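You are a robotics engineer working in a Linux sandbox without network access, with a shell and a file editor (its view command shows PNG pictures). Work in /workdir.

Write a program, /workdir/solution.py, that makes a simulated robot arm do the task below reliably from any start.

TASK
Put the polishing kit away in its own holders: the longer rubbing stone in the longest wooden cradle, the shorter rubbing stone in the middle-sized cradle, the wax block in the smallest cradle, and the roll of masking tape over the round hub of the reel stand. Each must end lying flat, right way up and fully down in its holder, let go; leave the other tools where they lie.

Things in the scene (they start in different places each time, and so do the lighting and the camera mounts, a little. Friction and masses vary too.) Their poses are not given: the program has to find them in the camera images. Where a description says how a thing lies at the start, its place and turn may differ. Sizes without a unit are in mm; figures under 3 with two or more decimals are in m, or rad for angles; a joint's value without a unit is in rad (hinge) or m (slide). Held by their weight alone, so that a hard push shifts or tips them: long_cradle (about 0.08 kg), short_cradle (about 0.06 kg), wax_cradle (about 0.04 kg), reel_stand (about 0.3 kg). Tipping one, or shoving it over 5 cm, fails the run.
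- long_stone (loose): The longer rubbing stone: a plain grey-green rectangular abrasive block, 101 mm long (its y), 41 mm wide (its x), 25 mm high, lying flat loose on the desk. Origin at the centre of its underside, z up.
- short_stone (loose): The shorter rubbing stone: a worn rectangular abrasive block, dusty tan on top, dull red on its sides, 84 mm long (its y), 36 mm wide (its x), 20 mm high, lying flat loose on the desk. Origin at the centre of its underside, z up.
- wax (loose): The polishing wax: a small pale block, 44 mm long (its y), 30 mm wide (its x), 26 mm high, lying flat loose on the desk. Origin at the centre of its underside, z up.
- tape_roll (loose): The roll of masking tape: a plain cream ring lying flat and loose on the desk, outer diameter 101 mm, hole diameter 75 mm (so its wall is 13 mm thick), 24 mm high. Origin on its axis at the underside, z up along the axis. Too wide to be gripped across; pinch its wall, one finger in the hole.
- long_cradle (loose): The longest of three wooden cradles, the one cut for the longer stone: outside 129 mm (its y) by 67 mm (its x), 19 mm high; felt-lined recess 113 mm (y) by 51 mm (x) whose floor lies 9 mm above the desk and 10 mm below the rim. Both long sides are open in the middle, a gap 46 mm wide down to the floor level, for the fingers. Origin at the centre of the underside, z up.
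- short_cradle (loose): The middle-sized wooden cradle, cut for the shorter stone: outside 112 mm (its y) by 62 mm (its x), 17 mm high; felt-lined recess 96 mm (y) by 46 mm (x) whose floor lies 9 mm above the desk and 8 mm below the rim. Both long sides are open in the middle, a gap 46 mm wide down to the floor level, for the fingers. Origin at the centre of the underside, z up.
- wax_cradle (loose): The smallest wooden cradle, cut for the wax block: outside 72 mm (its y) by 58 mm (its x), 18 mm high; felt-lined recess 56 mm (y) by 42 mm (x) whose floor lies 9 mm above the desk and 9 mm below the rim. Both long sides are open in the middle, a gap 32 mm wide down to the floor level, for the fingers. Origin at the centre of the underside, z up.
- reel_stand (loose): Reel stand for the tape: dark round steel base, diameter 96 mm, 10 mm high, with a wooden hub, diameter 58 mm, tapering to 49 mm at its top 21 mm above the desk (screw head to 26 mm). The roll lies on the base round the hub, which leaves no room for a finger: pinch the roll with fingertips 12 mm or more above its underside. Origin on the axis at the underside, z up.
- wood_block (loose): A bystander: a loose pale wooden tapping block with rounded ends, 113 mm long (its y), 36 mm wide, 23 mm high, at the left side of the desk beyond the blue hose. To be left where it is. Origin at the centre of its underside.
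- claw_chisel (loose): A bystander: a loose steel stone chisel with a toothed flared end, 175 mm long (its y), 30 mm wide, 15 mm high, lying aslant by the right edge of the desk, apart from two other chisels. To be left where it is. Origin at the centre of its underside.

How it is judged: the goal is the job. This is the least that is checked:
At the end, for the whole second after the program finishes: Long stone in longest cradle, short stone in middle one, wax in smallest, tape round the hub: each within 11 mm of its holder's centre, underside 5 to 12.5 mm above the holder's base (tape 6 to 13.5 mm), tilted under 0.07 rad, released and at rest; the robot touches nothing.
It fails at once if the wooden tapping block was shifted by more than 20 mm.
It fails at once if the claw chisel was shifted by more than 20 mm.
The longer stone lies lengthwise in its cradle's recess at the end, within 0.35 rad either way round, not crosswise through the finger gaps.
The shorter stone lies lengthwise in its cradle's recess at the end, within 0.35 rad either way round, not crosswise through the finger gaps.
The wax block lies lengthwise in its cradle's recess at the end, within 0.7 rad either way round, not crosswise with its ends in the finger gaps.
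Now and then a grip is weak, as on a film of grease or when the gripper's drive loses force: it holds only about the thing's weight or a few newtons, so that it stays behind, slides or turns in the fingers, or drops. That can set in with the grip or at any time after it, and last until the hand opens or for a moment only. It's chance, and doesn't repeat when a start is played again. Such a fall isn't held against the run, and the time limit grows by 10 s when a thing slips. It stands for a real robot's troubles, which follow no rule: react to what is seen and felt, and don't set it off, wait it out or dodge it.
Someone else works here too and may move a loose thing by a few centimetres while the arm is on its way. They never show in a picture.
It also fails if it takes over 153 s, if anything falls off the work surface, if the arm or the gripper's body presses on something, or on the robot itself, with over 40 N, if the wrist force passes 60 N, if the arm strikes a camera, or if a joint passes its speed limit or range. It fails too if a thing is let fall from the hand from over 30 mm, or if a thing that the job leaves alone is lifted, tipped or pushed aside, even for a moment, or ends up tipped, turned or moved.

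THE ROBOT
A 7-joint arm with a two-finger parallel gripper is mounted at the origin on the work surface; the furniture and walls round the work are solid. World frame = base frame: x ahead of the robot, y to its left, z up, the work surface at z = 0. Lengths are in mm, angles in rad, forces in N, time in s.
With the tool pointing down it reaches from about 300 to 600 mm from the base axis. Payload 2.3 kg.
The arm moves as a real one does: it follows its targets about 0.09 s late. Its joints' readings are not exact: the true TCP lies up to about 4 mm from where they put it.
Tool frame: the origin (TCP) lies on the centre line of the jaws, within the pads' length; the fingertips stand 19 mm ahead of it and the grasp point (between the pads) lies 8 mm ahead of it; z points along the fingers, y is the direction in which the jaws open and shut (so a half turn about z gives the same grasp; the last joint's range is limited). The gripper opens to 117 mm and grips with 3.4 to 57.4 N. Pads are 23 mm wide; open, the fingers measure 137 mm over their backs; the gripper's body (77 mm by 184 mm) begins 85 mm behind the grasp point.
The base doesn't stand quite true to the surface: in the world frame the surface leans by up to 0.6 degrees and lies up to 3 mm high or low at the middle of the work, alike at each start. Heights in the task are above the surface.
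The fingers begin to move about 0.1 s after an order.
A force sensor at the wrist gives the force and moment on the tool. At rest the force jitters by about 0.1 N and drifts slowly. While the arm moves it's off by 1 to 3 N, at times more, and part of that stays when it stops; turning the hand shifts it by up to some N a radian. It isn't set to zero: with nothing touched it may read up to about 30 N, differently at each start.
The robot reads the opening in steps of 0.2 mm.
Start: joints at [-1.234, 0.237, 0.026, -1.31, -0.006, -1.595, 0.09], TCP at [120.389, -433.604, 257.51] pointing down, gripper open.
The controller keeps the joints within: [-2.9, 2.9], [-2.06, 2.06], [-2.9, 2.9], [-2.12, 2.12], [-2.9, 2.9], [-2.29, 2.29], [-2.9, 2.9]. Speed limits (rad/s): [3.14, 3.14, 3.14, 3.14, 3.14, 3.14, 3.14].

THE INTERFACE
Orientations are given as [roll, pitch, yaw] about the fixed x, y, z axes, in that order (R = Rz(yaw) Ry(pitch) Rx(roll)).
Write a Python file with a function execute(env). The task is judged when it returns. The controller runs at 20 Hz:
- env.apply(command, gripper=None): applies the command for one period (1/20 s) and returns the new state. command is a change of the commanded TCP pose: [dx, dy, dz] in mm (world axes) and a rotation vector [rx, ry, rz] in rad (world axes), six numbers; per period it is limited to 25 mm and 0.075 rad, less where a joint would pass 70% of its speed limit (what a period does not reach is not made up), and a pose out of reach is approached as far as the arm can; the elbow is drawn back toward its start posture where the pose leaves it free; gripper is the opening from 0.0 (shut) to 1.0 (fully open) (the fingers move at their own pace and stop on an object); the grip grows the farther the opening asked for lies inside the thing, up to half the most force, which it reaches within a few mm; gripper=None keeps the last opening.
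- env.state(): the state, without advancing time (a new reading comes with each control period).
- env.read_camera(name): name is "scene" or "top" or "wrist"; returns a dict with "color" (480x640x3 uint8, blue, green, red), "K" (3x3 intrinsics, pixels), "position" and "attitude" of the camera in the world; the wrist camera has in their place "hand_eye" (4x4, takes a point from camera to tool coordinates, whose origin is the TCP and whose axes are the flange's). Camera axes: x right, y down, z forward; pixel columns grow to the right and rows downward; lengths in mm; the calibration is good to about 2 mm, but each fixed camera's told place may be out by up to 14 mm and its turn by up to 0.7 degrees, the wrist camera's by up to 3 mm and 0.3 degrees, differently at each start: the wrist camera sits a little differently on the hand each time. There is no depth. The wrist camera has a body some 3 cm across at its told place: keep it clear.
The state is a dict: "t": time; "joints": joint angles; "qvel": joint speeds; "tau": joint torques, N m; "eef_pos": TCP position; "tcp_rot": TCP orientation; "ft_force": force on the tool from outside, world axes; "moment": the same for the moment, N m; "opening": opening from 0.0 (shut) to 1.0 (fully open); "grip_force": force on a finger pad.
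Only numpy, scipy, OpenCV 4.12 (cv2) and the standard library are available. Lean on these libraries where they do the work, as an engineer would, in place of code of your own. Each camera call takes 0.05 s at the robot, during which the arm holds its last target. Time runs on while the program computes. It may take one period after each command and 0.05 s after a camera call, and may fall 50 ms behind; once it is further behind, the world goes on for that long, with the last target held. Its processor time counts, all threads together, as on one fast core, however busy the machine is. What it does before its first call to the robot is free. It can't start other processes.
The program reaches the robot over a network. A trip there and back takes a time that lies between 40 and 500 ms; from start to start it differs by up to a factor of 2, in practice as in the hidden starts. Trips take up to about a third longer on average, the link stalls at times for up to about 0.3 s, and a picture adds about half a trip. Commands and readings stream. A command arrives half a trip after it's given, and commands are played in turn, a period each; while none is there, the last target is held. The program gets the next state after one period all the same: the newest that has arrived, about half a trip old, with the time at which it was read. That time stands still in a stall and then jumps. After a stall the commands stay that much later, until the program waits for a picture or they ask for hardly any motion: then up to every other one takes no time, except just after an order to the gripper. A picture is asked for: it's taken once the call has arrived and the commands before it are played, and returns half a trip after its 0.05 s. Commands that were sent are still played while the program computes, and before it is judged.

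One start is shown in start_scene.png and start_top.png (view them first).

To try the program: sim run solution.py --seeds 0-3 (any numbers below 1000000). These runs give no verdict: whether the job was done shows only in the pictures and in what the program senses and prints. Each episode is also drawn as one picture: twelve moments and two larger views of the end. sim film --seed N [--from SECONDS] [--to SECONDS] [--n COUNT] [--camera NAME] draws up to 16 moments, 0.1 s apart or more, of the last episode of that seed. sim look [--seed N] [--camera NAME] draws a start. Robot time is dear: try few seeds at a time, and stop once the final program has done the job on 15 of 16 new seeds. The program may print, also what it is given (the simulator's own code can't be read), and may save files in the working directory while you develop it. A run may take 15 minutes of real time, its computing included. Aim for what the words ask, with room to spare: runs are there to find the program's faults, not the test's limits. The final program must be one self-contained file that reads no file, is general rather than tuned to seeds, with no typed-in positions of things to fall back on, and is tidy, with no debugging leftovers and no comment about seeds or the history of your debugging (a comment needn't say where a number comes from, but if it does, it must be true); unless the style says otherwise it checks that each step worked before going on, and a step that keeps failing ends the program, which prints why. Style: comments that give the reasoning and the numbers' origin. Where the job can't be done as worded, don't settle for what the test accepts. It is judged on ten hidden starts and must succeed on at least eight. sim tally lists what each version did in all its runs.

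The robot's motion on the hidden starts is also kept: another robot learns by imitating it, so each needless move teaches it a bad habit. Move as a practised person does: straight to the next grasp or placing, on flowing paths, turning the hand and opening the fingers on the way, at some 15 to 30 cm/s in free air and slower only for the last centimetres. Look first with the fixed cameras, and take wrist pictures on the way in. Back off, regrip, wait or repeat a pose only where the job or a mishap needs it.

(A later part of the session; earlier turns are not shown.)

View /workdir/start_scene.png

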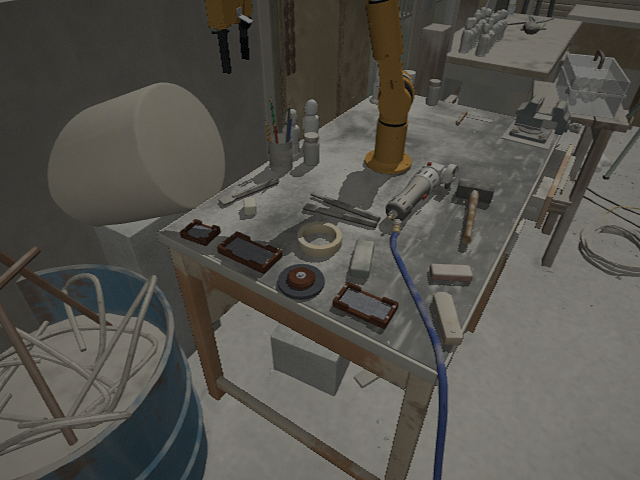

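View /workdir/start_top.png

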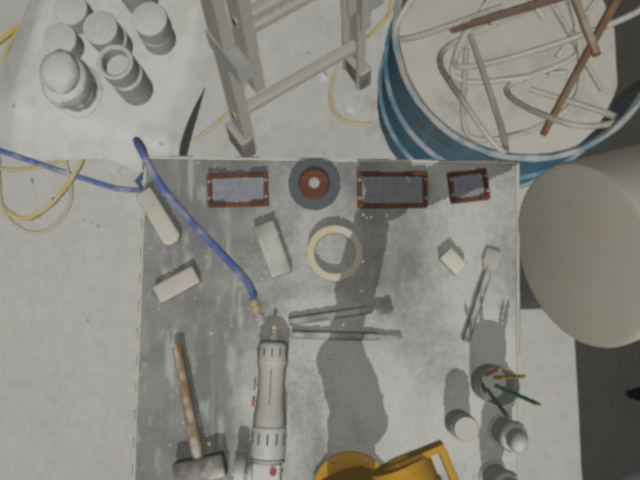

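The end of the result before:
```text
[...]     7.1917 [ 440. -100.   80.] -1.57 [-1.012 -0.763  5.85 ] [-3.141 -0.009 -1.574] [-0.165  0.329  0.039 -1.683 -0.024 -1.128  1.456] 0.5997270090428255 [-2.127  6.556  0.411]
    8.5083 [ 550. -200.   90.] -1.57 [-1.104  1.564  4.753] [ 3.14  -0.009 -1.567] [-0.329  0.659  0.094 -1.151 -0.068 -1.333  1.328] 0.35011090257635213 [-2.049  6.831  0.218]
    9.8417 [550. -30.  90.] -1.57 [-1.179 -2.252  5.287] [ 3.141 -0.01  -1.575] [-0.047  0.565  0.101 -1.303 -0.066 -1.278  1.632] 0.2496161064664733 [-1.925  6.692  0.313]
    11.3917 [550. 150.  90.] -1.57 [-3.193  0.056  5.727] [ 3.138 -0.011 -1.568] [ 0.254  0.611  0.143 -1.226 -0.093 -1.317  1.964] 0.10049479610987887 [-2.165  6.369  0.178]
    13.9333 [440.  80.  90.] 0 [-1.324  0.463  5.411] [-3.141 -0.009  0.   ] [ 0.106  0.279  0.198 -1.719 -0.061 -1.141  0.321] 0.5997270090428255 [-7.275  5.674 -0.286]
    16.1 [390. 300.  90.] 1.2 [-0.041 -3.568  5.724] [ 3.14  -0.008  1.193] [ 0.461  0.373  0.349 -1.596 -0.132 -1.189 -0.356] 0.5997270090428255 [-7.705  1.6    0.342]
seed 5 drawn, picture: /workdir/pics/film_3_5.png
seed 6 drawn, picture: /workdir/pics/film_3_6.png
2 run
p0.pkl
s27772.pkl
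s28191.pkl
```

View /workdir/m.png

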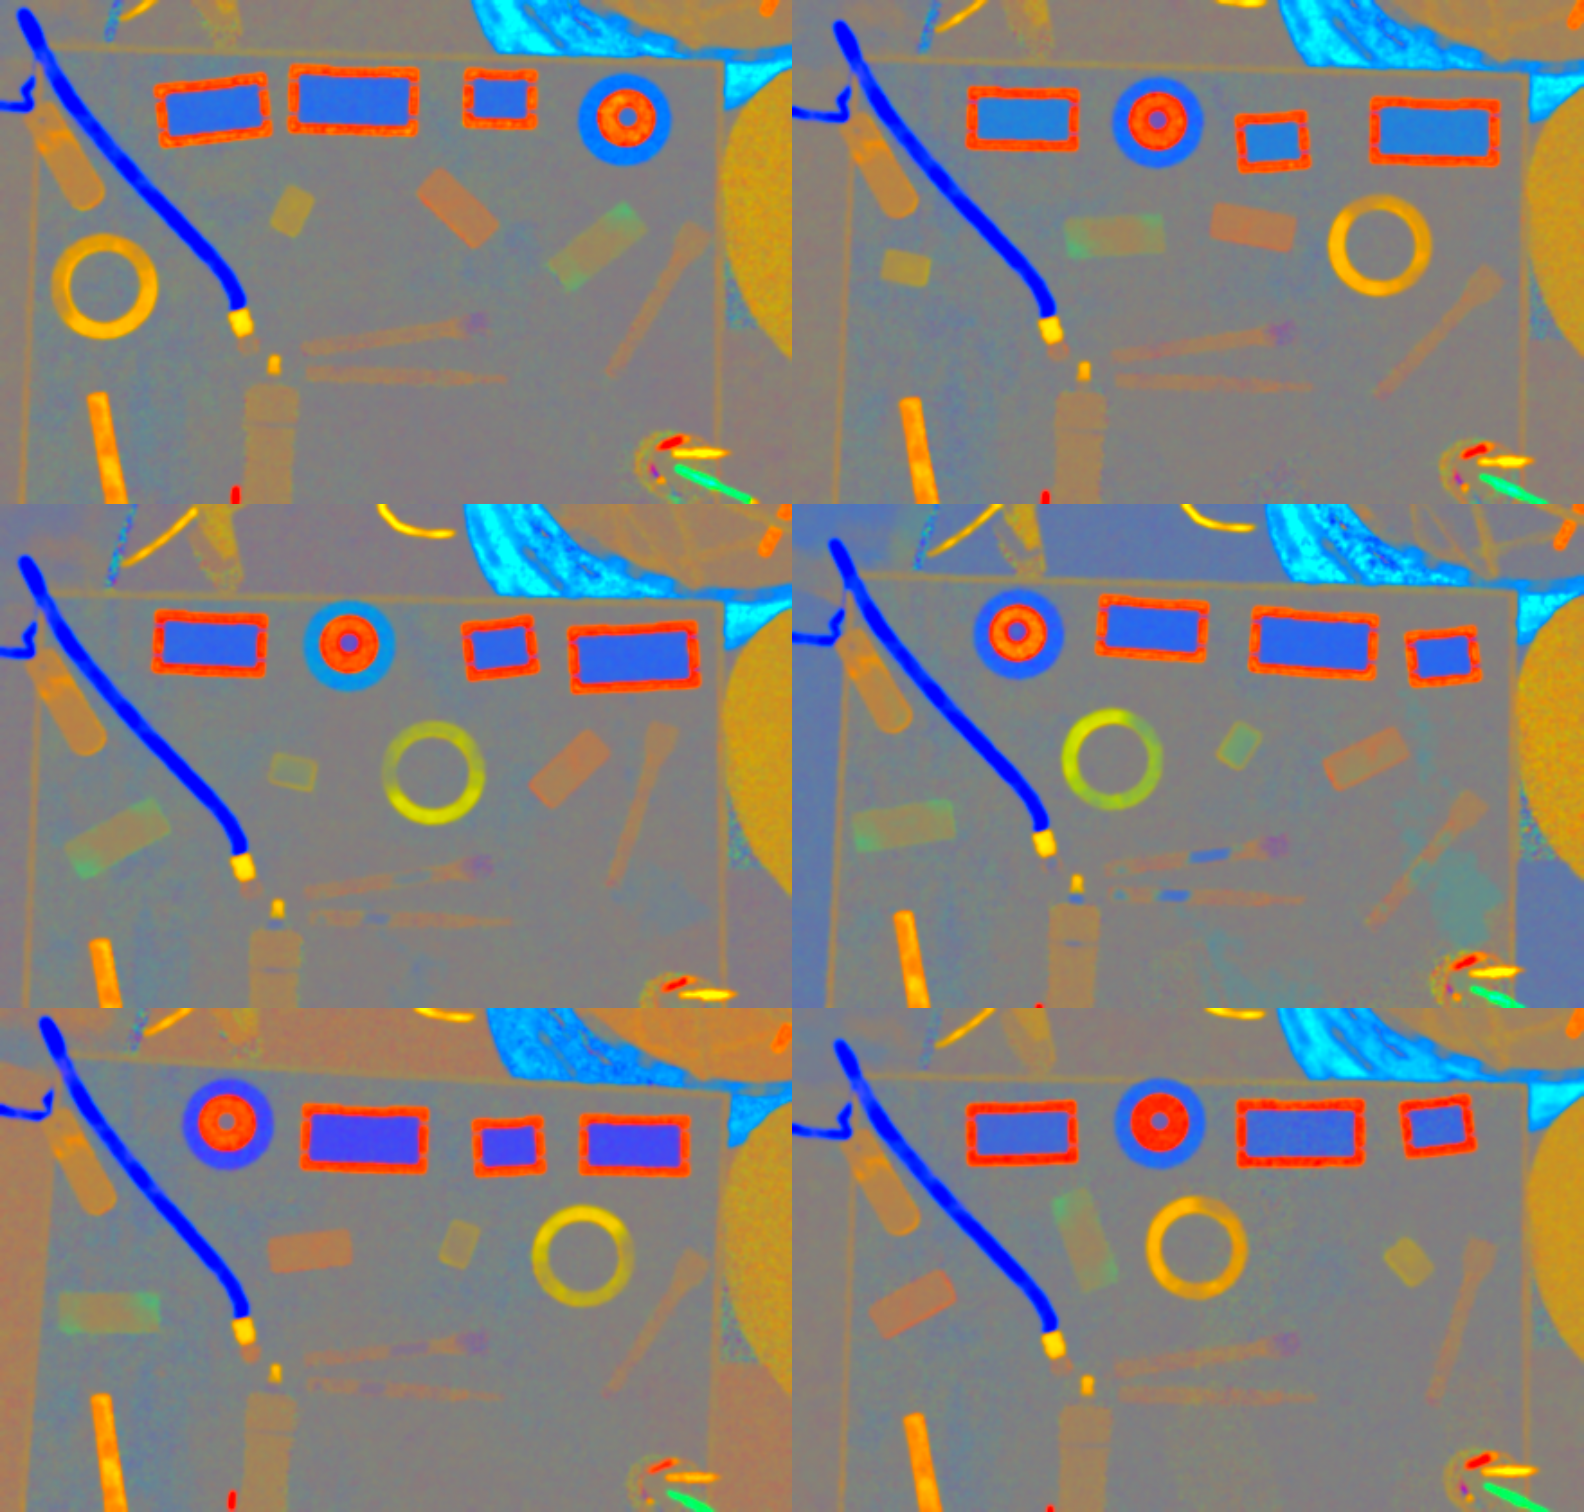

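```bash
cd /workdir; python3 -c "
import cv2,numpy as np,pickle
np.set_printoptions(precision=2,suppress=True,linewidth=200)
d,log=pickle.load(open('data/s27772.pkl','rb'))
for c in d[:3]: print(c['state']['t'],c['state']['eef_pos'],c['state']['tcp_rot']*100)
for p,s in log[:135]: print(s['t'],p,s['eef_pos']-p,s['ft_force'],round(s['opening'],3))
ims=[c['color'] for c in d[3:]]
def ch(i):
    f=np.log(cv2.GaussianBlur(i.astype('f4'),(0,0),1)+4)
    f-=f.mean(2,keepdims=True); f-=np.median(f.reshape(-1,3),0)
    return np.clip(128+f*1500,0,255).astype('u1')
d2,_=pickle.load(open('data/s28191.pkl','rb'))
ims.append(d2[5]['color'])
cv2.imwrite('a.png',np.vstack([np.hstack(ims[i:i+3]) for i in (0,3,6)]))
ims=[ch(i) for i in ims]
cv2.imwrite('b.png',np.vstack([np.hstack(ims[i:i+3]) for i in (0,3,6)]))
"
```

View /workdir/a.png

View /workdir/b.png

```text
0.4833 [ 121.89 -432.82  251.99] [-314.13    0.93 -129.78]
0.975 [ 121.87 -432.79  251.93] [-314.15    0.95 -129.77]
1.4583 [ 121.89 -432.82  251.99] [-314.15    0.93 -129.76]
1.5167 [ 122.79 -431.68  252.02] [-0.91 -1.12 -0.08] [ 1.16 -6.71 -1.99] 1.0
1.5667 [ 125.4  -428.39  252.12] [-3.5  -4.42 -0.14] [ 1.19 -6.84 -1.75] 1.0
1.6083 [ 129.56 -423.13  252.28] [-7.68 -9.67 -0.34] [ 1.15 -6.8  -1.92] 1.0
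1.6583 [ 135.15 -416.07  252.5 ] [-13.26 -16.74  -0.52] [ 1.17 -6.67 -1.76] 1.0
1.7083 [ 142.02 -407.4   252.76] [-20.14 -25.4   -0.81] [ 0.96 -6.79 -2.  ] 1.0
1.7667 [ 150.02 -397.29  253.07] [-28.13 -35.52  -1.09] [ 1.07 -6.99 -1.75] 1.0
1.8167 [ 159.02 -385.93  253.42] [-37.14 -46.88  -1.46] [ 1.12 -6.86 -1.97] 1.0
1.875 [ 168.87 -373.49  253.8 ] [-46.94 -59.24  -1.8 ] [ 1.47 -7.61 -2.15] 1.0
1.925 [ 179.44 -360.15  254.2 ] [-58.06 -70.77  -1.82] [ 0.81 -7.48 -1.98] 1.0
1.95 [ 190.57 -346.09  254.63] [-69.29 -83.05  -1.82] [ 0.32 -7.15 -1.79] 1.0
1.9833 [ 202.12 -331.5   255.08] [-80.16 -94.69  -1.48] [ 0.05 -7.61 -1.68] 1.0
2.05 [ 213.96 -316.54  255.53] [ -85.04 -101.02   -0.41] [ 1.91 -7.04 -1.39] 1.0
2.1083 [ 225.95 -301.41  255.99] [ -87.36 -106.63   -0.1 ] [ 1.44 -6.46 -1.65] 1.0
2.1583 [ 237.93 -286.28  256.46] [ -90.59 -113.31   -0.45] [ 1.85 -6.97 -1.22] 1.0
2.2 [ 249.77 -271.32  256.91] [ -95.84 -119.28   -0.51] [ 0.47 -6.09 -2.22] 1.0
2.25 [ 261.32 -256.73  257.36] [ -98.62 -122.21   -0.34] [-0.39 -7.18 -1.47] 1.0
2.2667 [ 272.45 -242.67  257.78] [-106.62 -132.13   -0.56] [ 0.54 -7.04 -1.71] 1.0
2.2667 [ 283.02 -229.34  258.19] [-117.18 -145.47   -0.97] [ 0.54 -7.04 -1.71] 1.0
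2.4 [ 292.87 -216.89  258.57] [ -99.04 -121.97    0.26] [-0.16 -8.22 -1.61] 1.0
2.4833 [ 301.87 -205.53  258.92] [ -87.84 -108.66    0.84] [ 1.05 -7.84 -1.98] 1.0
2.5333 [ 309.87 -195.42  259.23] [ -83.63 -103.76    1.11] [ 0.92 -7.23 -1.87] 1.0
2.5667 [ 316.74 -186.75  259.49] [ -82.72 -102.21    1.5 ] [ 4.61 -5.12 -0.26] 1.0
2.6083 [ 322.33 -179.69  259.7 ] [ -82.05 -101.59    1.05] [ 0.62 -7.15 -2.01] 1.0
2.6583 [ 326.5  -174.43  259.87] [-79.88 -99.68   1.12] [ 1.84 -9.58 -2.95] 1.0
2.725 [ 329.1  -171.14  259.97] [-70.58 -83.55   1.77] [ 0.05 -2.7  -1.31] 1.0
2.775 [ 330. -170.  260.] [-57.98 -69.57   2.06] [ 1.89 -7.13 -1.77] 1.0
2.8083 [ 330. -170.  260.] [-48.86 -59.62   2.46] [ 1.47 -6.22 -1.39] 1.0
2.8167 [ 330. -170.  260.] [-46.6  -57.14   2.55] [ 1.97 -6.74 -0.53] 1.0
2.8667 [ 330. -170.  260.] [-34.82 -45.24   2.99] [ 2.27 -7.26 -2.97] 1.0
2.9167 [ 330. -170.  260.] [-27.21 -34.36   3.16] [ 1.16 -7.   -2.29] 1.0
3.5667 [ 331.6  -168.98  258.1 ] [-3.68 -2.51  7.2 ] [ 0.43 -7.   -2.26] 1.0
3.6167 [ 336.09 -166.12  252.8 ] [-8.23 -5.58 12.55] [ 0.17 -6.94 -2.17] 1.0
3.6667 [ 342.99 -161.73  244.65] [-15.15 -10.12  20.74] [ 0.37 -6.87 -2.29] 1.0
3.6833 [ 351.81 -156.12  234.23] [-23.98 -15.77  31.17] [ 0.36 -6.97 -2.17] 1.0
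3.7583 [ 362.07 -149.59  222.1 ] [-34.23 -22.32  43.33] [ 0.26 -7.08 -2.19] 1.0
3.8333 [ 373.29 -142.45  208.83] [-45.25 -29.17  56.63] [ 0.41 -7.22 -2.31] 1.0
3.8833 [ 385. -135.  195.] [-56.81 -36.36  70.36] [ 0.35 -7.15 -1.74] 1.0
3.9083 [ 396.71 -127.55  181.17] [-68.46 -43.64  83.89] [ 0.19 -7.07 -2.09] 1.0
3.925 [ 407.93 -120.41  167.9 ] [-79.59 -50.65  96.9 ] [-0.08 -7.2  -2.34] 0.997
3.975 [ 418.19 -113.88  155.77] [-89.27 -56.86 108.47] [ 0.36 -7.07 -1.13] 0.943
4.025 [ 427.01 -108.27  145.35] [-95.71 -62.51 116.25] [-0.27 -8.55 -0.22] 0.859
4.1167 [ 433.91 -103.88  137.2 ] [-89.2  -58.87 109.57] [-0.94 -6.14 -1.22] 0.728
4.1583 [ 438.4  -101.02  131.9 ] [-85.79 -57.09 105.73] [-0.82 -7.57 -1.83] 0.712
4.175 [ 440. -100.  130.] [-83.99 -56.02 103.64] [-0.4  -8.13 -0.69] 0.708
4.225 [ 440. -100.  130.] [-73.04 -49.16  90.8 ] [ 0.5  -7.39 -1.38] 0.703
4.275 [ 440. -100.  130.] [-61.47 -41.83  77.2 ] [-0.93 -6.72 -1.54] 0.7
4.3917 [ 440. -100.  130.] [-34.22 -24.81  45.59] [ 0.63 -7.75 -1.32] 0.7
4.4417 [ 440. -100.  130.] [-22.61 -18.08  33.48] [ 0.58 -6.28 -1.8 ] 0.7
5.0 [ 440.   -100.    129.81] [-3.68 -4.71  5.31] [-0.87 -8.5  -1.91] 0.7
5.0583 [ 440.   -100.    129.27] [-3.18 -3.49  5.95] [-0.28 -7.47 -1.74] 0.7
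5.1083 [ 440.  -100.   128.4] [-2.83 -2.85  6.92] [-0.13 -7.47 -1.82] 0.7
5.1583 [ 440.   -100.    127.23] [-2.61 -2.55  8.15] [-0.02 -7.84 -1.66] 0.7
5.2083 [ 440.   -100.    125.79] [-2.5  -2.52  9.63] [-0.36 -7.95 -1.57] 0.7
5.2583 [ 440.  -100.   124.1] [-2.41 -2.51 11.34] [-0.2  -8.05 -1.72] 0.7
5.2833 [ 440.   -100.    122.19] [-2.35 -2.5  13.26] [-0.22 -8.02 -1.73] 0.7
5.3333 [ 440.   -100.    120.09] [-2.18 -2.43 15.35] [-0.31 -8.03 -1.98] 0.7
5.3833 [ 440.   -100.    117.82] [-1.78 -1.68 17.44] [-0.18 -7.85 -2.15] 0.686
5.4667 [ 440.   -100.    115.42] [-1.22 -0.03 18.87] [-0.16 -7.93 -2.47] 0.616
5.5 [ 440.   -100.    112.91] [-1.12  0.3  20.75] [-0.33 -8.06 -1.98] 0.608
5.5 [ 440.   -100.    110.32] [-1.12  0.3  23.34] [-0.33 -8.06 -1.98] 0.608
5.55 [ 440.   -100.    107.67] [-0.85  0.46 24.94] [ 0.32 -8.05 -2.41] 0.603
5.6 [ 440. -100.  105.] [-0.54  0.37 26.43] [ 0.61 -8.18 -2.43] 0.601
5.7167 [ 440.   -100.    102.33] [ 0.17  0.15 26.71] [-0.05 -7.21 -1.35] 0.6
5.75 [ 440.   -100.     99.68] [ 0.49  0.02 28.35] [-0.   -6.88 -1.67] 0.6
5.8 [ 440.   -100.     97.09] [ 1.12 -0.27 29.36] [-0.44 -8.09 -1.19] 0.6
5.85 [ 440.   -100.     94.58] [ 1.65 -0.6  29.95] [ 0.77 -7.93 -0.29] 0.6
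5.8667 [ 440.   -100.     92.18] [ 1.7  -0.69 31.6 ] [-0.22 -7.72 -1.03] 0.6
5.9167 [ 440.   -100.     89.91] [ 1.67 -0.77 31.37] [-0.54 -7.34 -1.18] 0.6
5.9667 [ 440.   -100.     87.81] [ 1.72 -0.64 30.9 ] [-0.54 -7.45 -1.37] 0.6
6.0 [ 440.  -100.    85.9] [ 1.79 -0.52 31.05] [ 0.47 -7.41 -1.83] 0.6
6.05 [ 440.   -100.     84.21] [ 1.92 -0.19 30.07] [ 1.16 -7.61 -1.9 ] 0.6
6.1 [ 440.   -100.     82.77] [ 2.13  0.41 28.81] [-0.   -6.7  -1.89] 0.6
6.1917 [ 440.  -100.    81.6] [ 2.82  2.45 25.04] [ 0.77 -6.93 -2.13] 0.6
6.2333 [ 440.   -100.     80.73] [ 3.01  3.19 23.76] [ 0.45 -6.38 -2.06] 0.6
6.275 [ 440.   -100.     80.19] [ 3.14  3.71 22.2 ] [ 0.57 -5.65 -2.26] 0.6
6.325 [ 440. -100.   80.] [ 3.21  4.04 19.98] [ 0.2  -6.2  -1.73] 0.6
6.3917 [ 440. -100.   80.] [ 3.21  4.   16.98] [ 1.1  -5.96 -2.29] 0.6
6.4417 [ 440. -100.   80.] [ 3.18  3.88 14.93] [ 1.91 -5.77 -2.36] 0.6
6.5167 [ 440. -100.   80.] [ 3.13  3.65 12.24] [ 2.15 -6.43 -2.25] 0.6
6.5667 [ 440. -100.   80.] [ 3.09  3.48 10.75] [ 1.95 -6.6  -2.06] 0.6
7.15 [ 442.56 -102.33   80.23] [-3.57  1.75  5.57] [ 1.81 -6.18 -2.04] 0.6
7.2 [ 449.59 -108.72   80.87] [-10.72   8.08   4.86] [ 1.8  -6.16 -1.96] 0.6
7.2333 [ 460.08 -118.26   81.83] [-21.27  17.61   3.87] [ 1.84 -6.36 -2.26] 0.6
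7.2833 [ 473.06 -130.05   83.01] [-34.32  29.38   2.65] [ 1.81 -6.54 -2.15] 0.6
7.3333 [ 487.52 -143.2    84.32] [-48.84  42.51   1.3 ] [ 1.79 -6.32 -2.11] 0.6
7.3917 [ 502.48 -156.8    85.68] [-63.85  56.1   -0.08] [ 1.93 -6.45 -2.35] 0.6
7.4417 [ 516.94 -169.95   86.99] [-78.35  69.23  -1.43] [ 1.67 -6.37 -1.83] 0.6
7.4917 [ 529.92 -181.74   88.17] [-91.44  80.91  -3.47] [ 2.4  -6.06 -2.29] 0.6
7.5417 [ 540.41 -191.28   89.13] [-100.94   90.16   -5.26] [-0.21 -6.85 -2.83] 0.567
7.5833 [ 547.44 -197.67   89.77] [-101.22   93.23   -5.6 ] [ 1.64 -4.91 -2.61] 0.504
7.625 [ 550. -200.   90.] [-95.44  87.25  -4.72] [ 0.88 -6.18 -2.34] 0.428
7.675 [ 550. -200.   90.] [-83.13  75.28  -3.46] [ 0.7  -5.93 -2.38] 0.378
7.7083 [ 550. -200.   90.] [-73.75  67.05  -2.62] [ 1.83 -6.66 -1.97] 0.363
7.75 [ 550. -200.   90.] [-61.39  56.23  -1.53] [ 1.91 -5.52 -2.48] 0.355
7.8 [ 550. -200.   90.] [-46.29  42.75  -0.32] [ 2.38 -6.27 -0.98] 0.352
8.5083 [ 550.   -197.14   90.  ] [-1.74 -3.41  4.9 ] [ 2.1  -6.07 -1.94] 0.35
8.5583 [ 550.   -189.17   90.  ] [ -1.81 -11.76   4.99] [ 2.35 -5.88 -2.  ] 0.35
8.5667 [ 550.   -177.02   90.  ] [ -1.82 -23.95   5.  ] [ 2.33 -6.22 -1.9 ] 0.35
8.6167 [ 550.   -161.62   90.  ] [ -1.79 -39.42   5.07] [ 2.2  -5.9  -1.98] 0.35
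8.6667 [ 550.  -143.9   90. ] [ -1.76 -57.15   5.11] [ 2.34 -6.04 -1.87] 0.35
8.7583 [ 550.   -124.79   90.  ] [ -1.76 -76.36   5.17] [ 2.25 -6.2  -1.8 ] 0.35
8.8083 [ 550.   -105.21   90.  ] [ -1.76 -95.92   5.17] [ 2.2  -6.03 -1.78] 0.35
8.8417 [550.  -86.1  90. ] [  -1.71 -114.84    5.16] [ 2.02 -6.94 -1.29] 0.347
8.8917 [550.   -68.38  90.  ] [  -2.48 -130.21    4.64] [ 2.69 -7.38 -1.65] 0.297
8.9417 [550.   -52.98  90.  ] [  -4.09 -139.01    4.38] [ 1.66 -7.99 -1.19] 0.266
8.9917 [550.   -40.83  90.  ] [  -3.2  -136.68    4.27] [ 0.93 -8.85 -1.31] 0.256
9.0417 [550.   -32.86  90.  ] [  -1.68 -125.28    4.2 ] [ 1.41 -6.87 -1.59] 0.251
9.1083 [550. -30.  90.] [   0.31 -104.8     3.87] [ 1.82 -3.07 -1.39] 0.251
9.1583 [550. -30.  90.] [  0.26 -91.13   4.01] [ 2.35 -6.11 -1.05] 0.25
9.175 [550. -30.  90.] [ -0.24 -86.56   4.12] [ 1.52 -7.05 -0.72] 0.25
9.225 [550. -30.  90.] [ -1.46 -71.95   4.44] [ 1.84 -7.08 -2.91] 0.25
9.275 [550. -30.  90.] [ -2.45 -54.01   4.73] [ 1.76 -7.77 -1.64] 0.25
9.95 [550.   -27.38  90.  ] [-1.58 -5.55  5.51] [ 2.07 -6.1  -1.91] 0.25
10.0 [550.   -20.03  90.  ] [ -1.56 -12.81   5.54] [ 2.1  -6.08 -1.92] 0.25
10.0583 [550.    -8.75  90.  ] [ -1.59 -24.23   5.56] [ 2.29 -6.42 -2.01] 0.25
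10.1083 [550.     5.69  90.  ] [ -1.62 -38.72   5.57] [ 2.35 -6.33 -1.98] 0.25
10.15 [550.    22.48  90.  ] [ -1.6  -55.14   5.57] [ 2.32 -6.24 -2.01] 0.25
10.2 [550.    40.85  90.  ] [ -1.6  -73.     5.56] [ 2.21 -6.16 -2.13] 0.25
10.25 [550.  60.  90.] [ -1.6  -91.87   5.55] [ 2.22 -6.46 -2.12] 0.25
10.3083 [550.    79.15  90.  ] [  -1.64 -110.05    5.55] [ 2.32 -6.9  -1.98] 0.25
10.3583 [550.    97.52  90.  ] [  -1.84 -125.86    5.63] [ 1.99 -6.85 -1.95] 0.206
10.4083 [550.   114.31  90.  ] [  -2.54 -137.4     5.89] [ 1.8  -7.95 -1.63] 0.139
10.4583 [550.   128.75  90.  ] [  -3.41 -142.26    5.83] [ 1.7  -6.33 -1.86] 0.113
10.5083 [550.   140.03  90.  ] [  -3.74 -142.87    5.68] [ 1.44 -6.75 -1.98] 0.105
10.55 [550.   147.38  90.  ] [  -3.71 -139.33    5.86] [ 1.64 -7.87 -1.6 ] 0.102
10.6 [550. 150.  90.] [  -3.67 -124.52    5.73] [ 1.81 -6.8  -1.92] 0.1
10.6583 [550. 150.  90.] [  -4.44 -100.66    6.31] [ 1.93 -6.38 -2.6 ] 0.1
10.7083 [550. 150.  90.] [ -4.69 -78.37   7.24] [ 1.47 -4.43 -1.72] 0.1
10.7583 [550. 150.  90.] [ -4.05 -56.78   7.59] [ 3.03 -4.7  -2.47] 0.1
10.8 [550. 150.  90.] [ -3.44 -39.35   7.7 ] [ 2.5  -3.86 -2.01] 0.1
11.375 [549.72 149.82  90.  ] [-1.27 -1.26  5.81] [ 2.17 -6.02 -2.26] 0.1
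11.425 [548.9 149.3  90. ] [-0.4  -0.69  5.7 ] [ 2.09 -6.06 -1.92] 0.1
11.475 [547.58 148.46  90.  ] [ 1.04 -0.04  5.62] [ 1.85 -5.99 -1.94] 0.1
11.5167 [545.79 147.32  90.  ] [2.9  0.93 5.58] [ 2.07 -6.37 -2.08] 0.1
11.5667 [543.56 145.9   90.  ] [5.1  2.66 5.54] [ 2.22 -6.03 -2.11] 0.1
```

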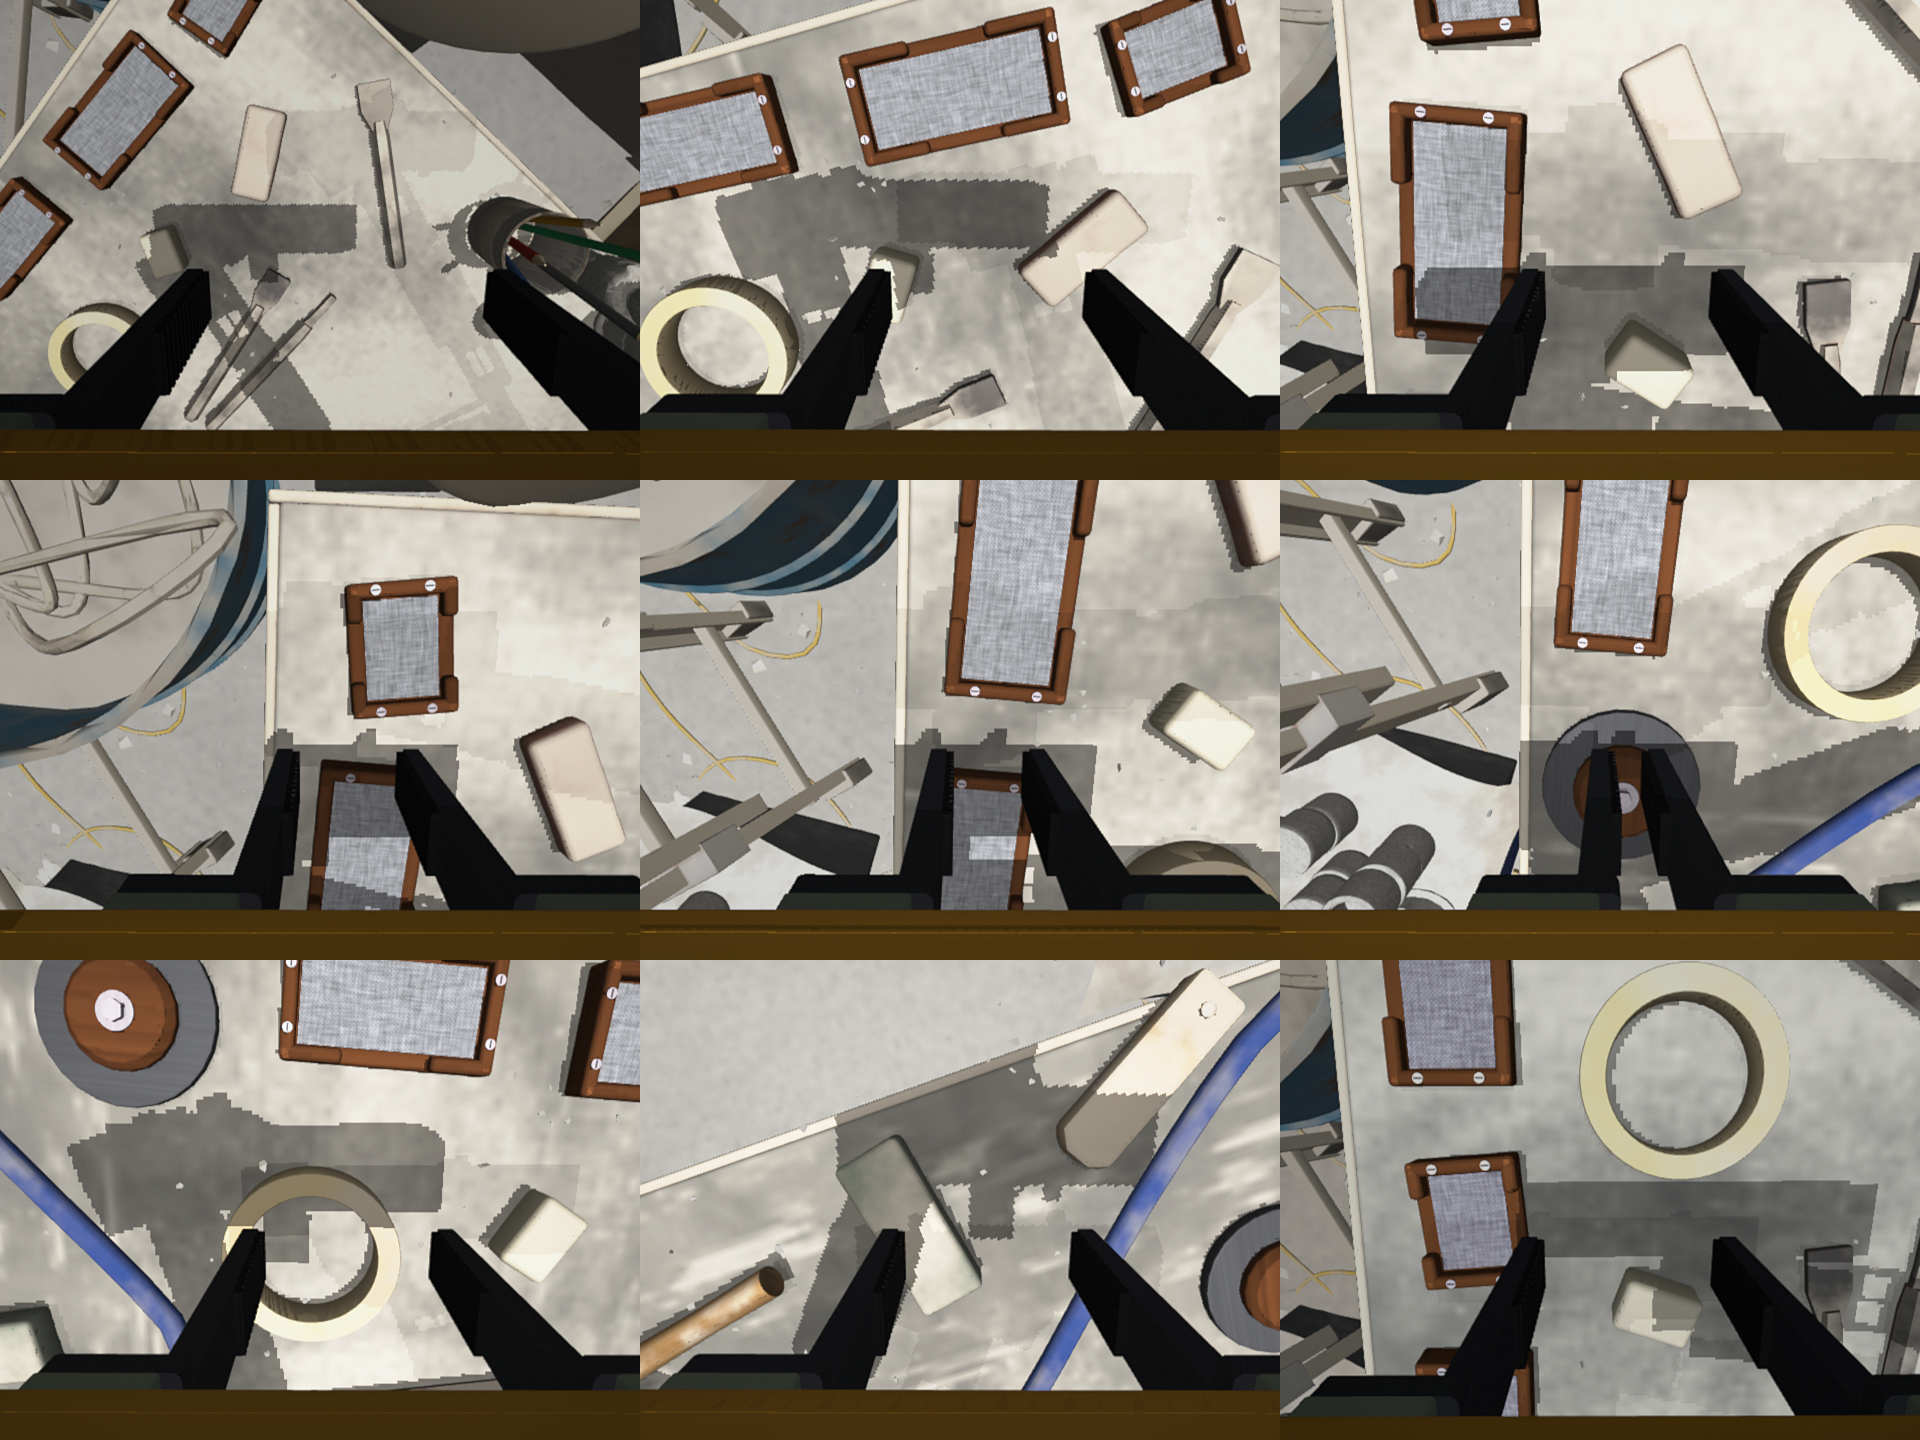

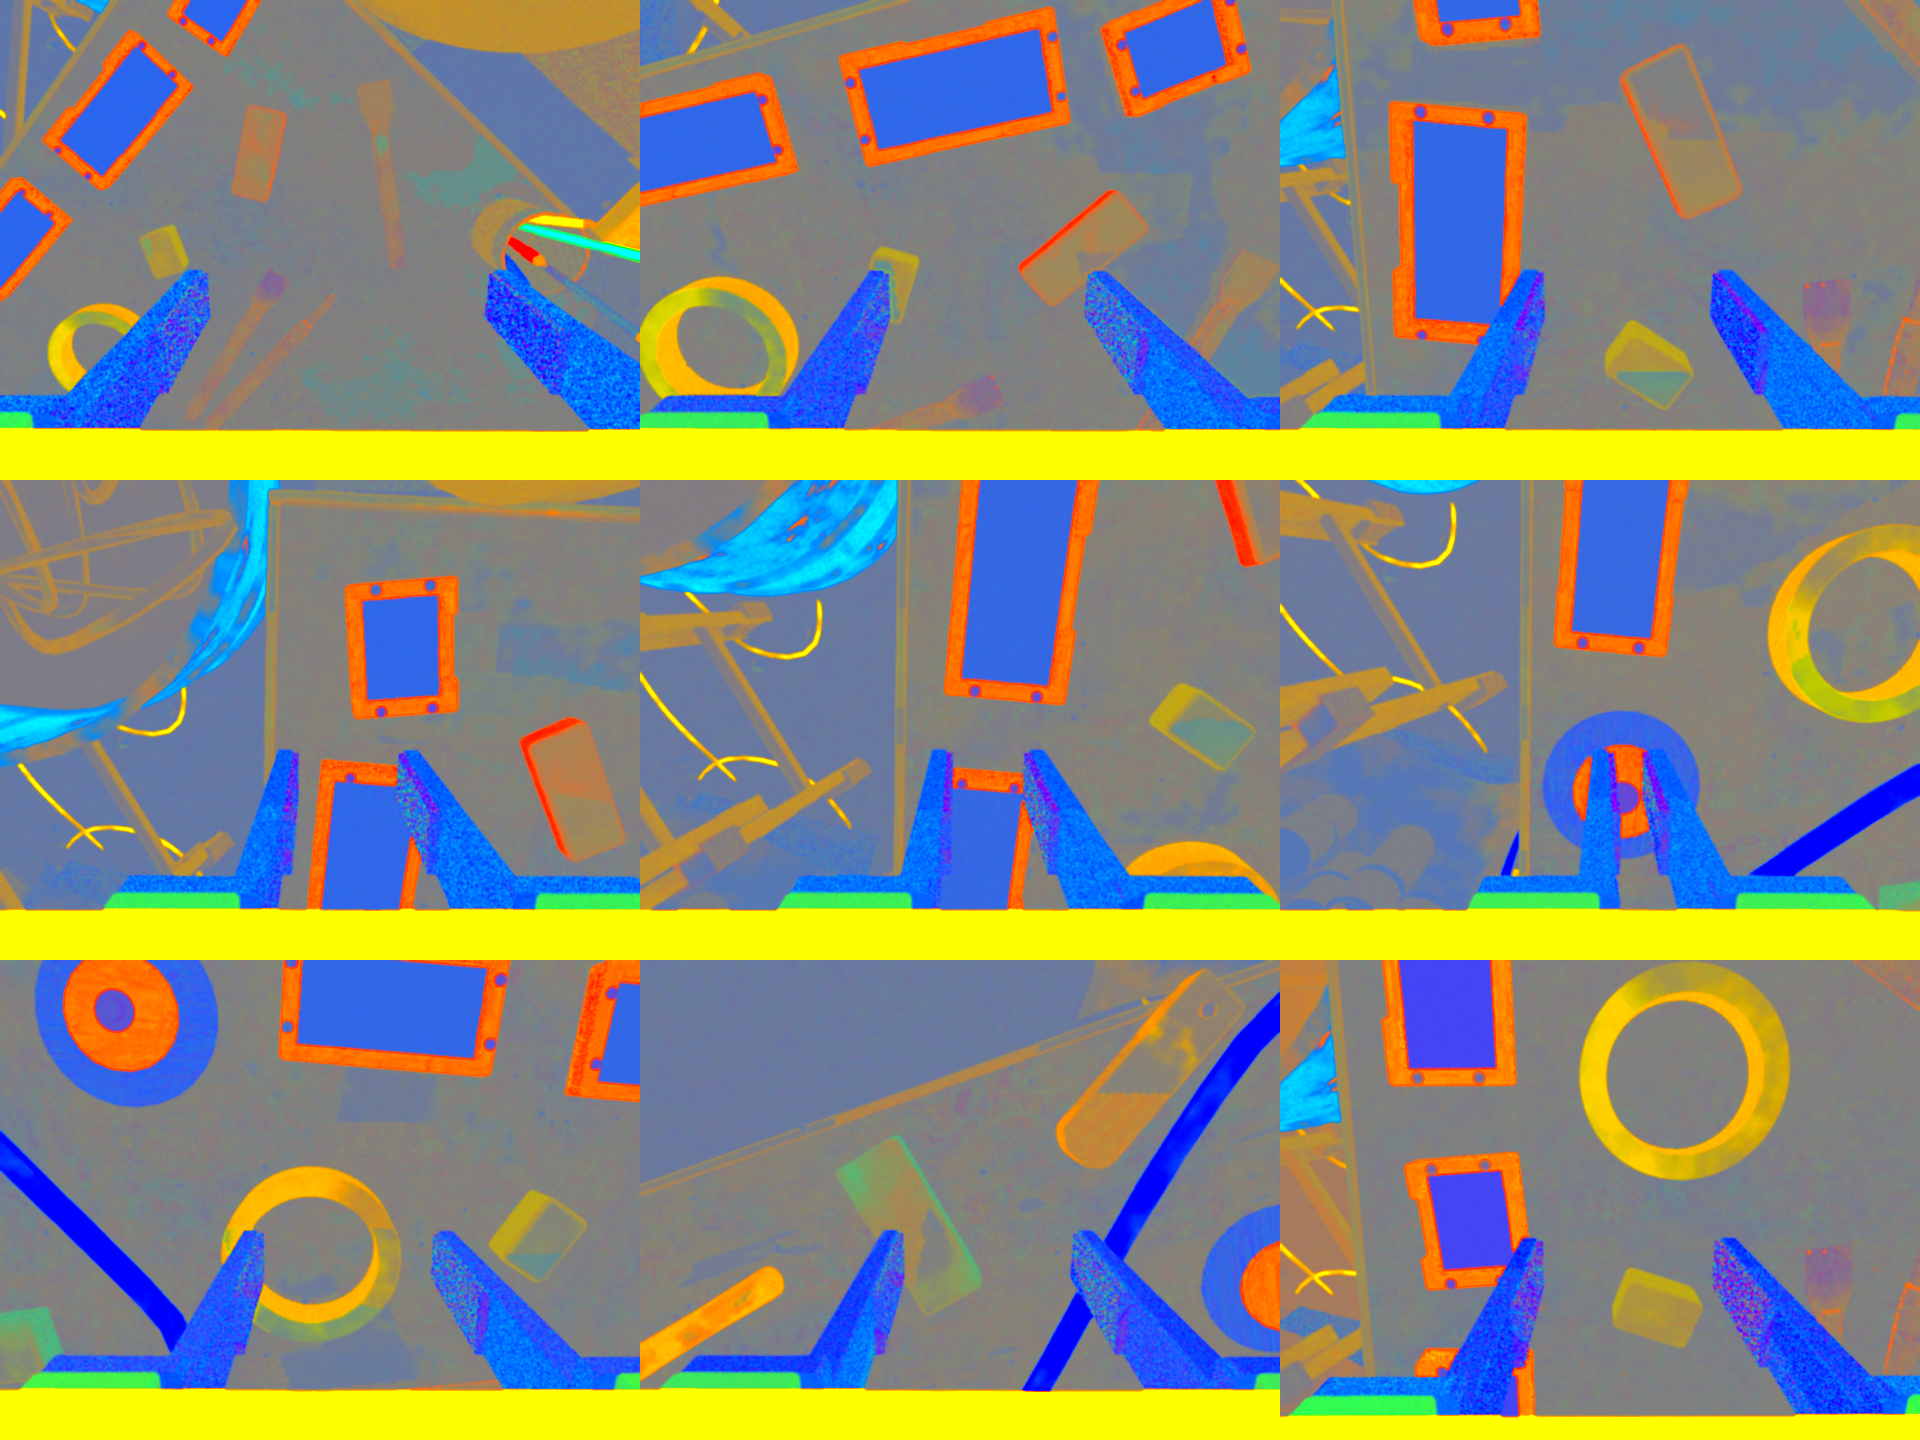

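```bash
cd /workdir; cat > t.py <<'E'
import cv2,numpy as np,pickle
from scipy.spatial.transform import Rotation as Ro
o=[]
for f in ('s27772','s28191'):
    d,_=pickle.load(open(f'data/{f}.pkl','rb'));c=d[0]
    R=Ro.from_euler('xyz',c['attitude']).as_matrix()
    H=c['K']@R.T@np.c_[[0,-1,0],[-1,0,0],np.array([650,450,10])-c['position']]
    im=cv2.warpPerspective(c['color'],H,(850,450),flags=cv2.WARP_INVERSE_MAP|1)
    for x in range(300,601,100):
        for y in range(-300,401,100): cv2.circle(im,(450-y,650-x),2,(0,0,255),-1); cv2.putText(im,f'{x},{y}',(452-y,648-x),0,.3,(0,0,0))
    o.append(im)
    for k in (4,6,8):
        p=d[k]['color'][:390,280:].reshape(-1,3).astype(float); p=p[np.ptp(p,axis=1)<30]
        print([ (g,round(float(np.mean(np.sort((p[:,2]-p[:,0])[m])[m.sum()//4:-m.sum()//4])),1)) for g in list(range(80,200,20))+list(range(200,256,6)) if (m:=abs(p[:,1]-g)<3).sum()>50])
z=[cv2.resize(np.clip(pickle.load(open('data/s27772.pkl','rb'))[0][5]['color'][250:440,130:555].astype('f4')**.5*20,0,255).astype('u1'),None,fx=4,fy=4,interpolation=cv2.INTER_CUBIC)]
cv2.imwrite('a.png',np.vstack([np.hstack(o)]+z))
E
python3 t.py
```

View /workdir/a.png

```text
[(80, 6.6), (100, 10.4), (120, 11.2), (140, 10.7), (160, 4.3), (180, 9.0), (200, 17.6), (206, 18.9), (212, 19.4), (218, 19.0), (224, 14.7), (230, 13.2), (236, 11.0), (242, 10.3)]
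[(80, 6.2), (100, -0.7), (120, 11.1), (140, 2.7), (160, -2.9), (180, 15.5), (200, 18.2), (206, 18.8), (212, 19.2), (218, 17.9), (224, 15.3), (230, 11.0)]
[(80, 16.5), (100, 7.6), (120, 10.3), (140, 5.3), (160, -3.4), (180, 13.9), (200, 17.3), (206, 18.4), (212, 18.8), (218, 17.3), (224, 14.5), (230, 13.1), (236, 12.7), (242, 10.3)]
[(80, 2.0), (100, 3.4), (120, -5.1), (140, -5.3), (160, 5.4), (180, 6.4), (200, 6.3)]
[(80, -1.1), (100, 3.2), (120, 4.3), (140, -5.2), (160, 5.2), (180, 6.3), (200, 7.5), (206, 7.5), (212, 6.4)]
[(80, 1.7), (100, 3.1), (120, 4.3), (140, -2.0), (160, 0.4), (180, 6.3), (200, 18.2), (206, 19.8)]
```

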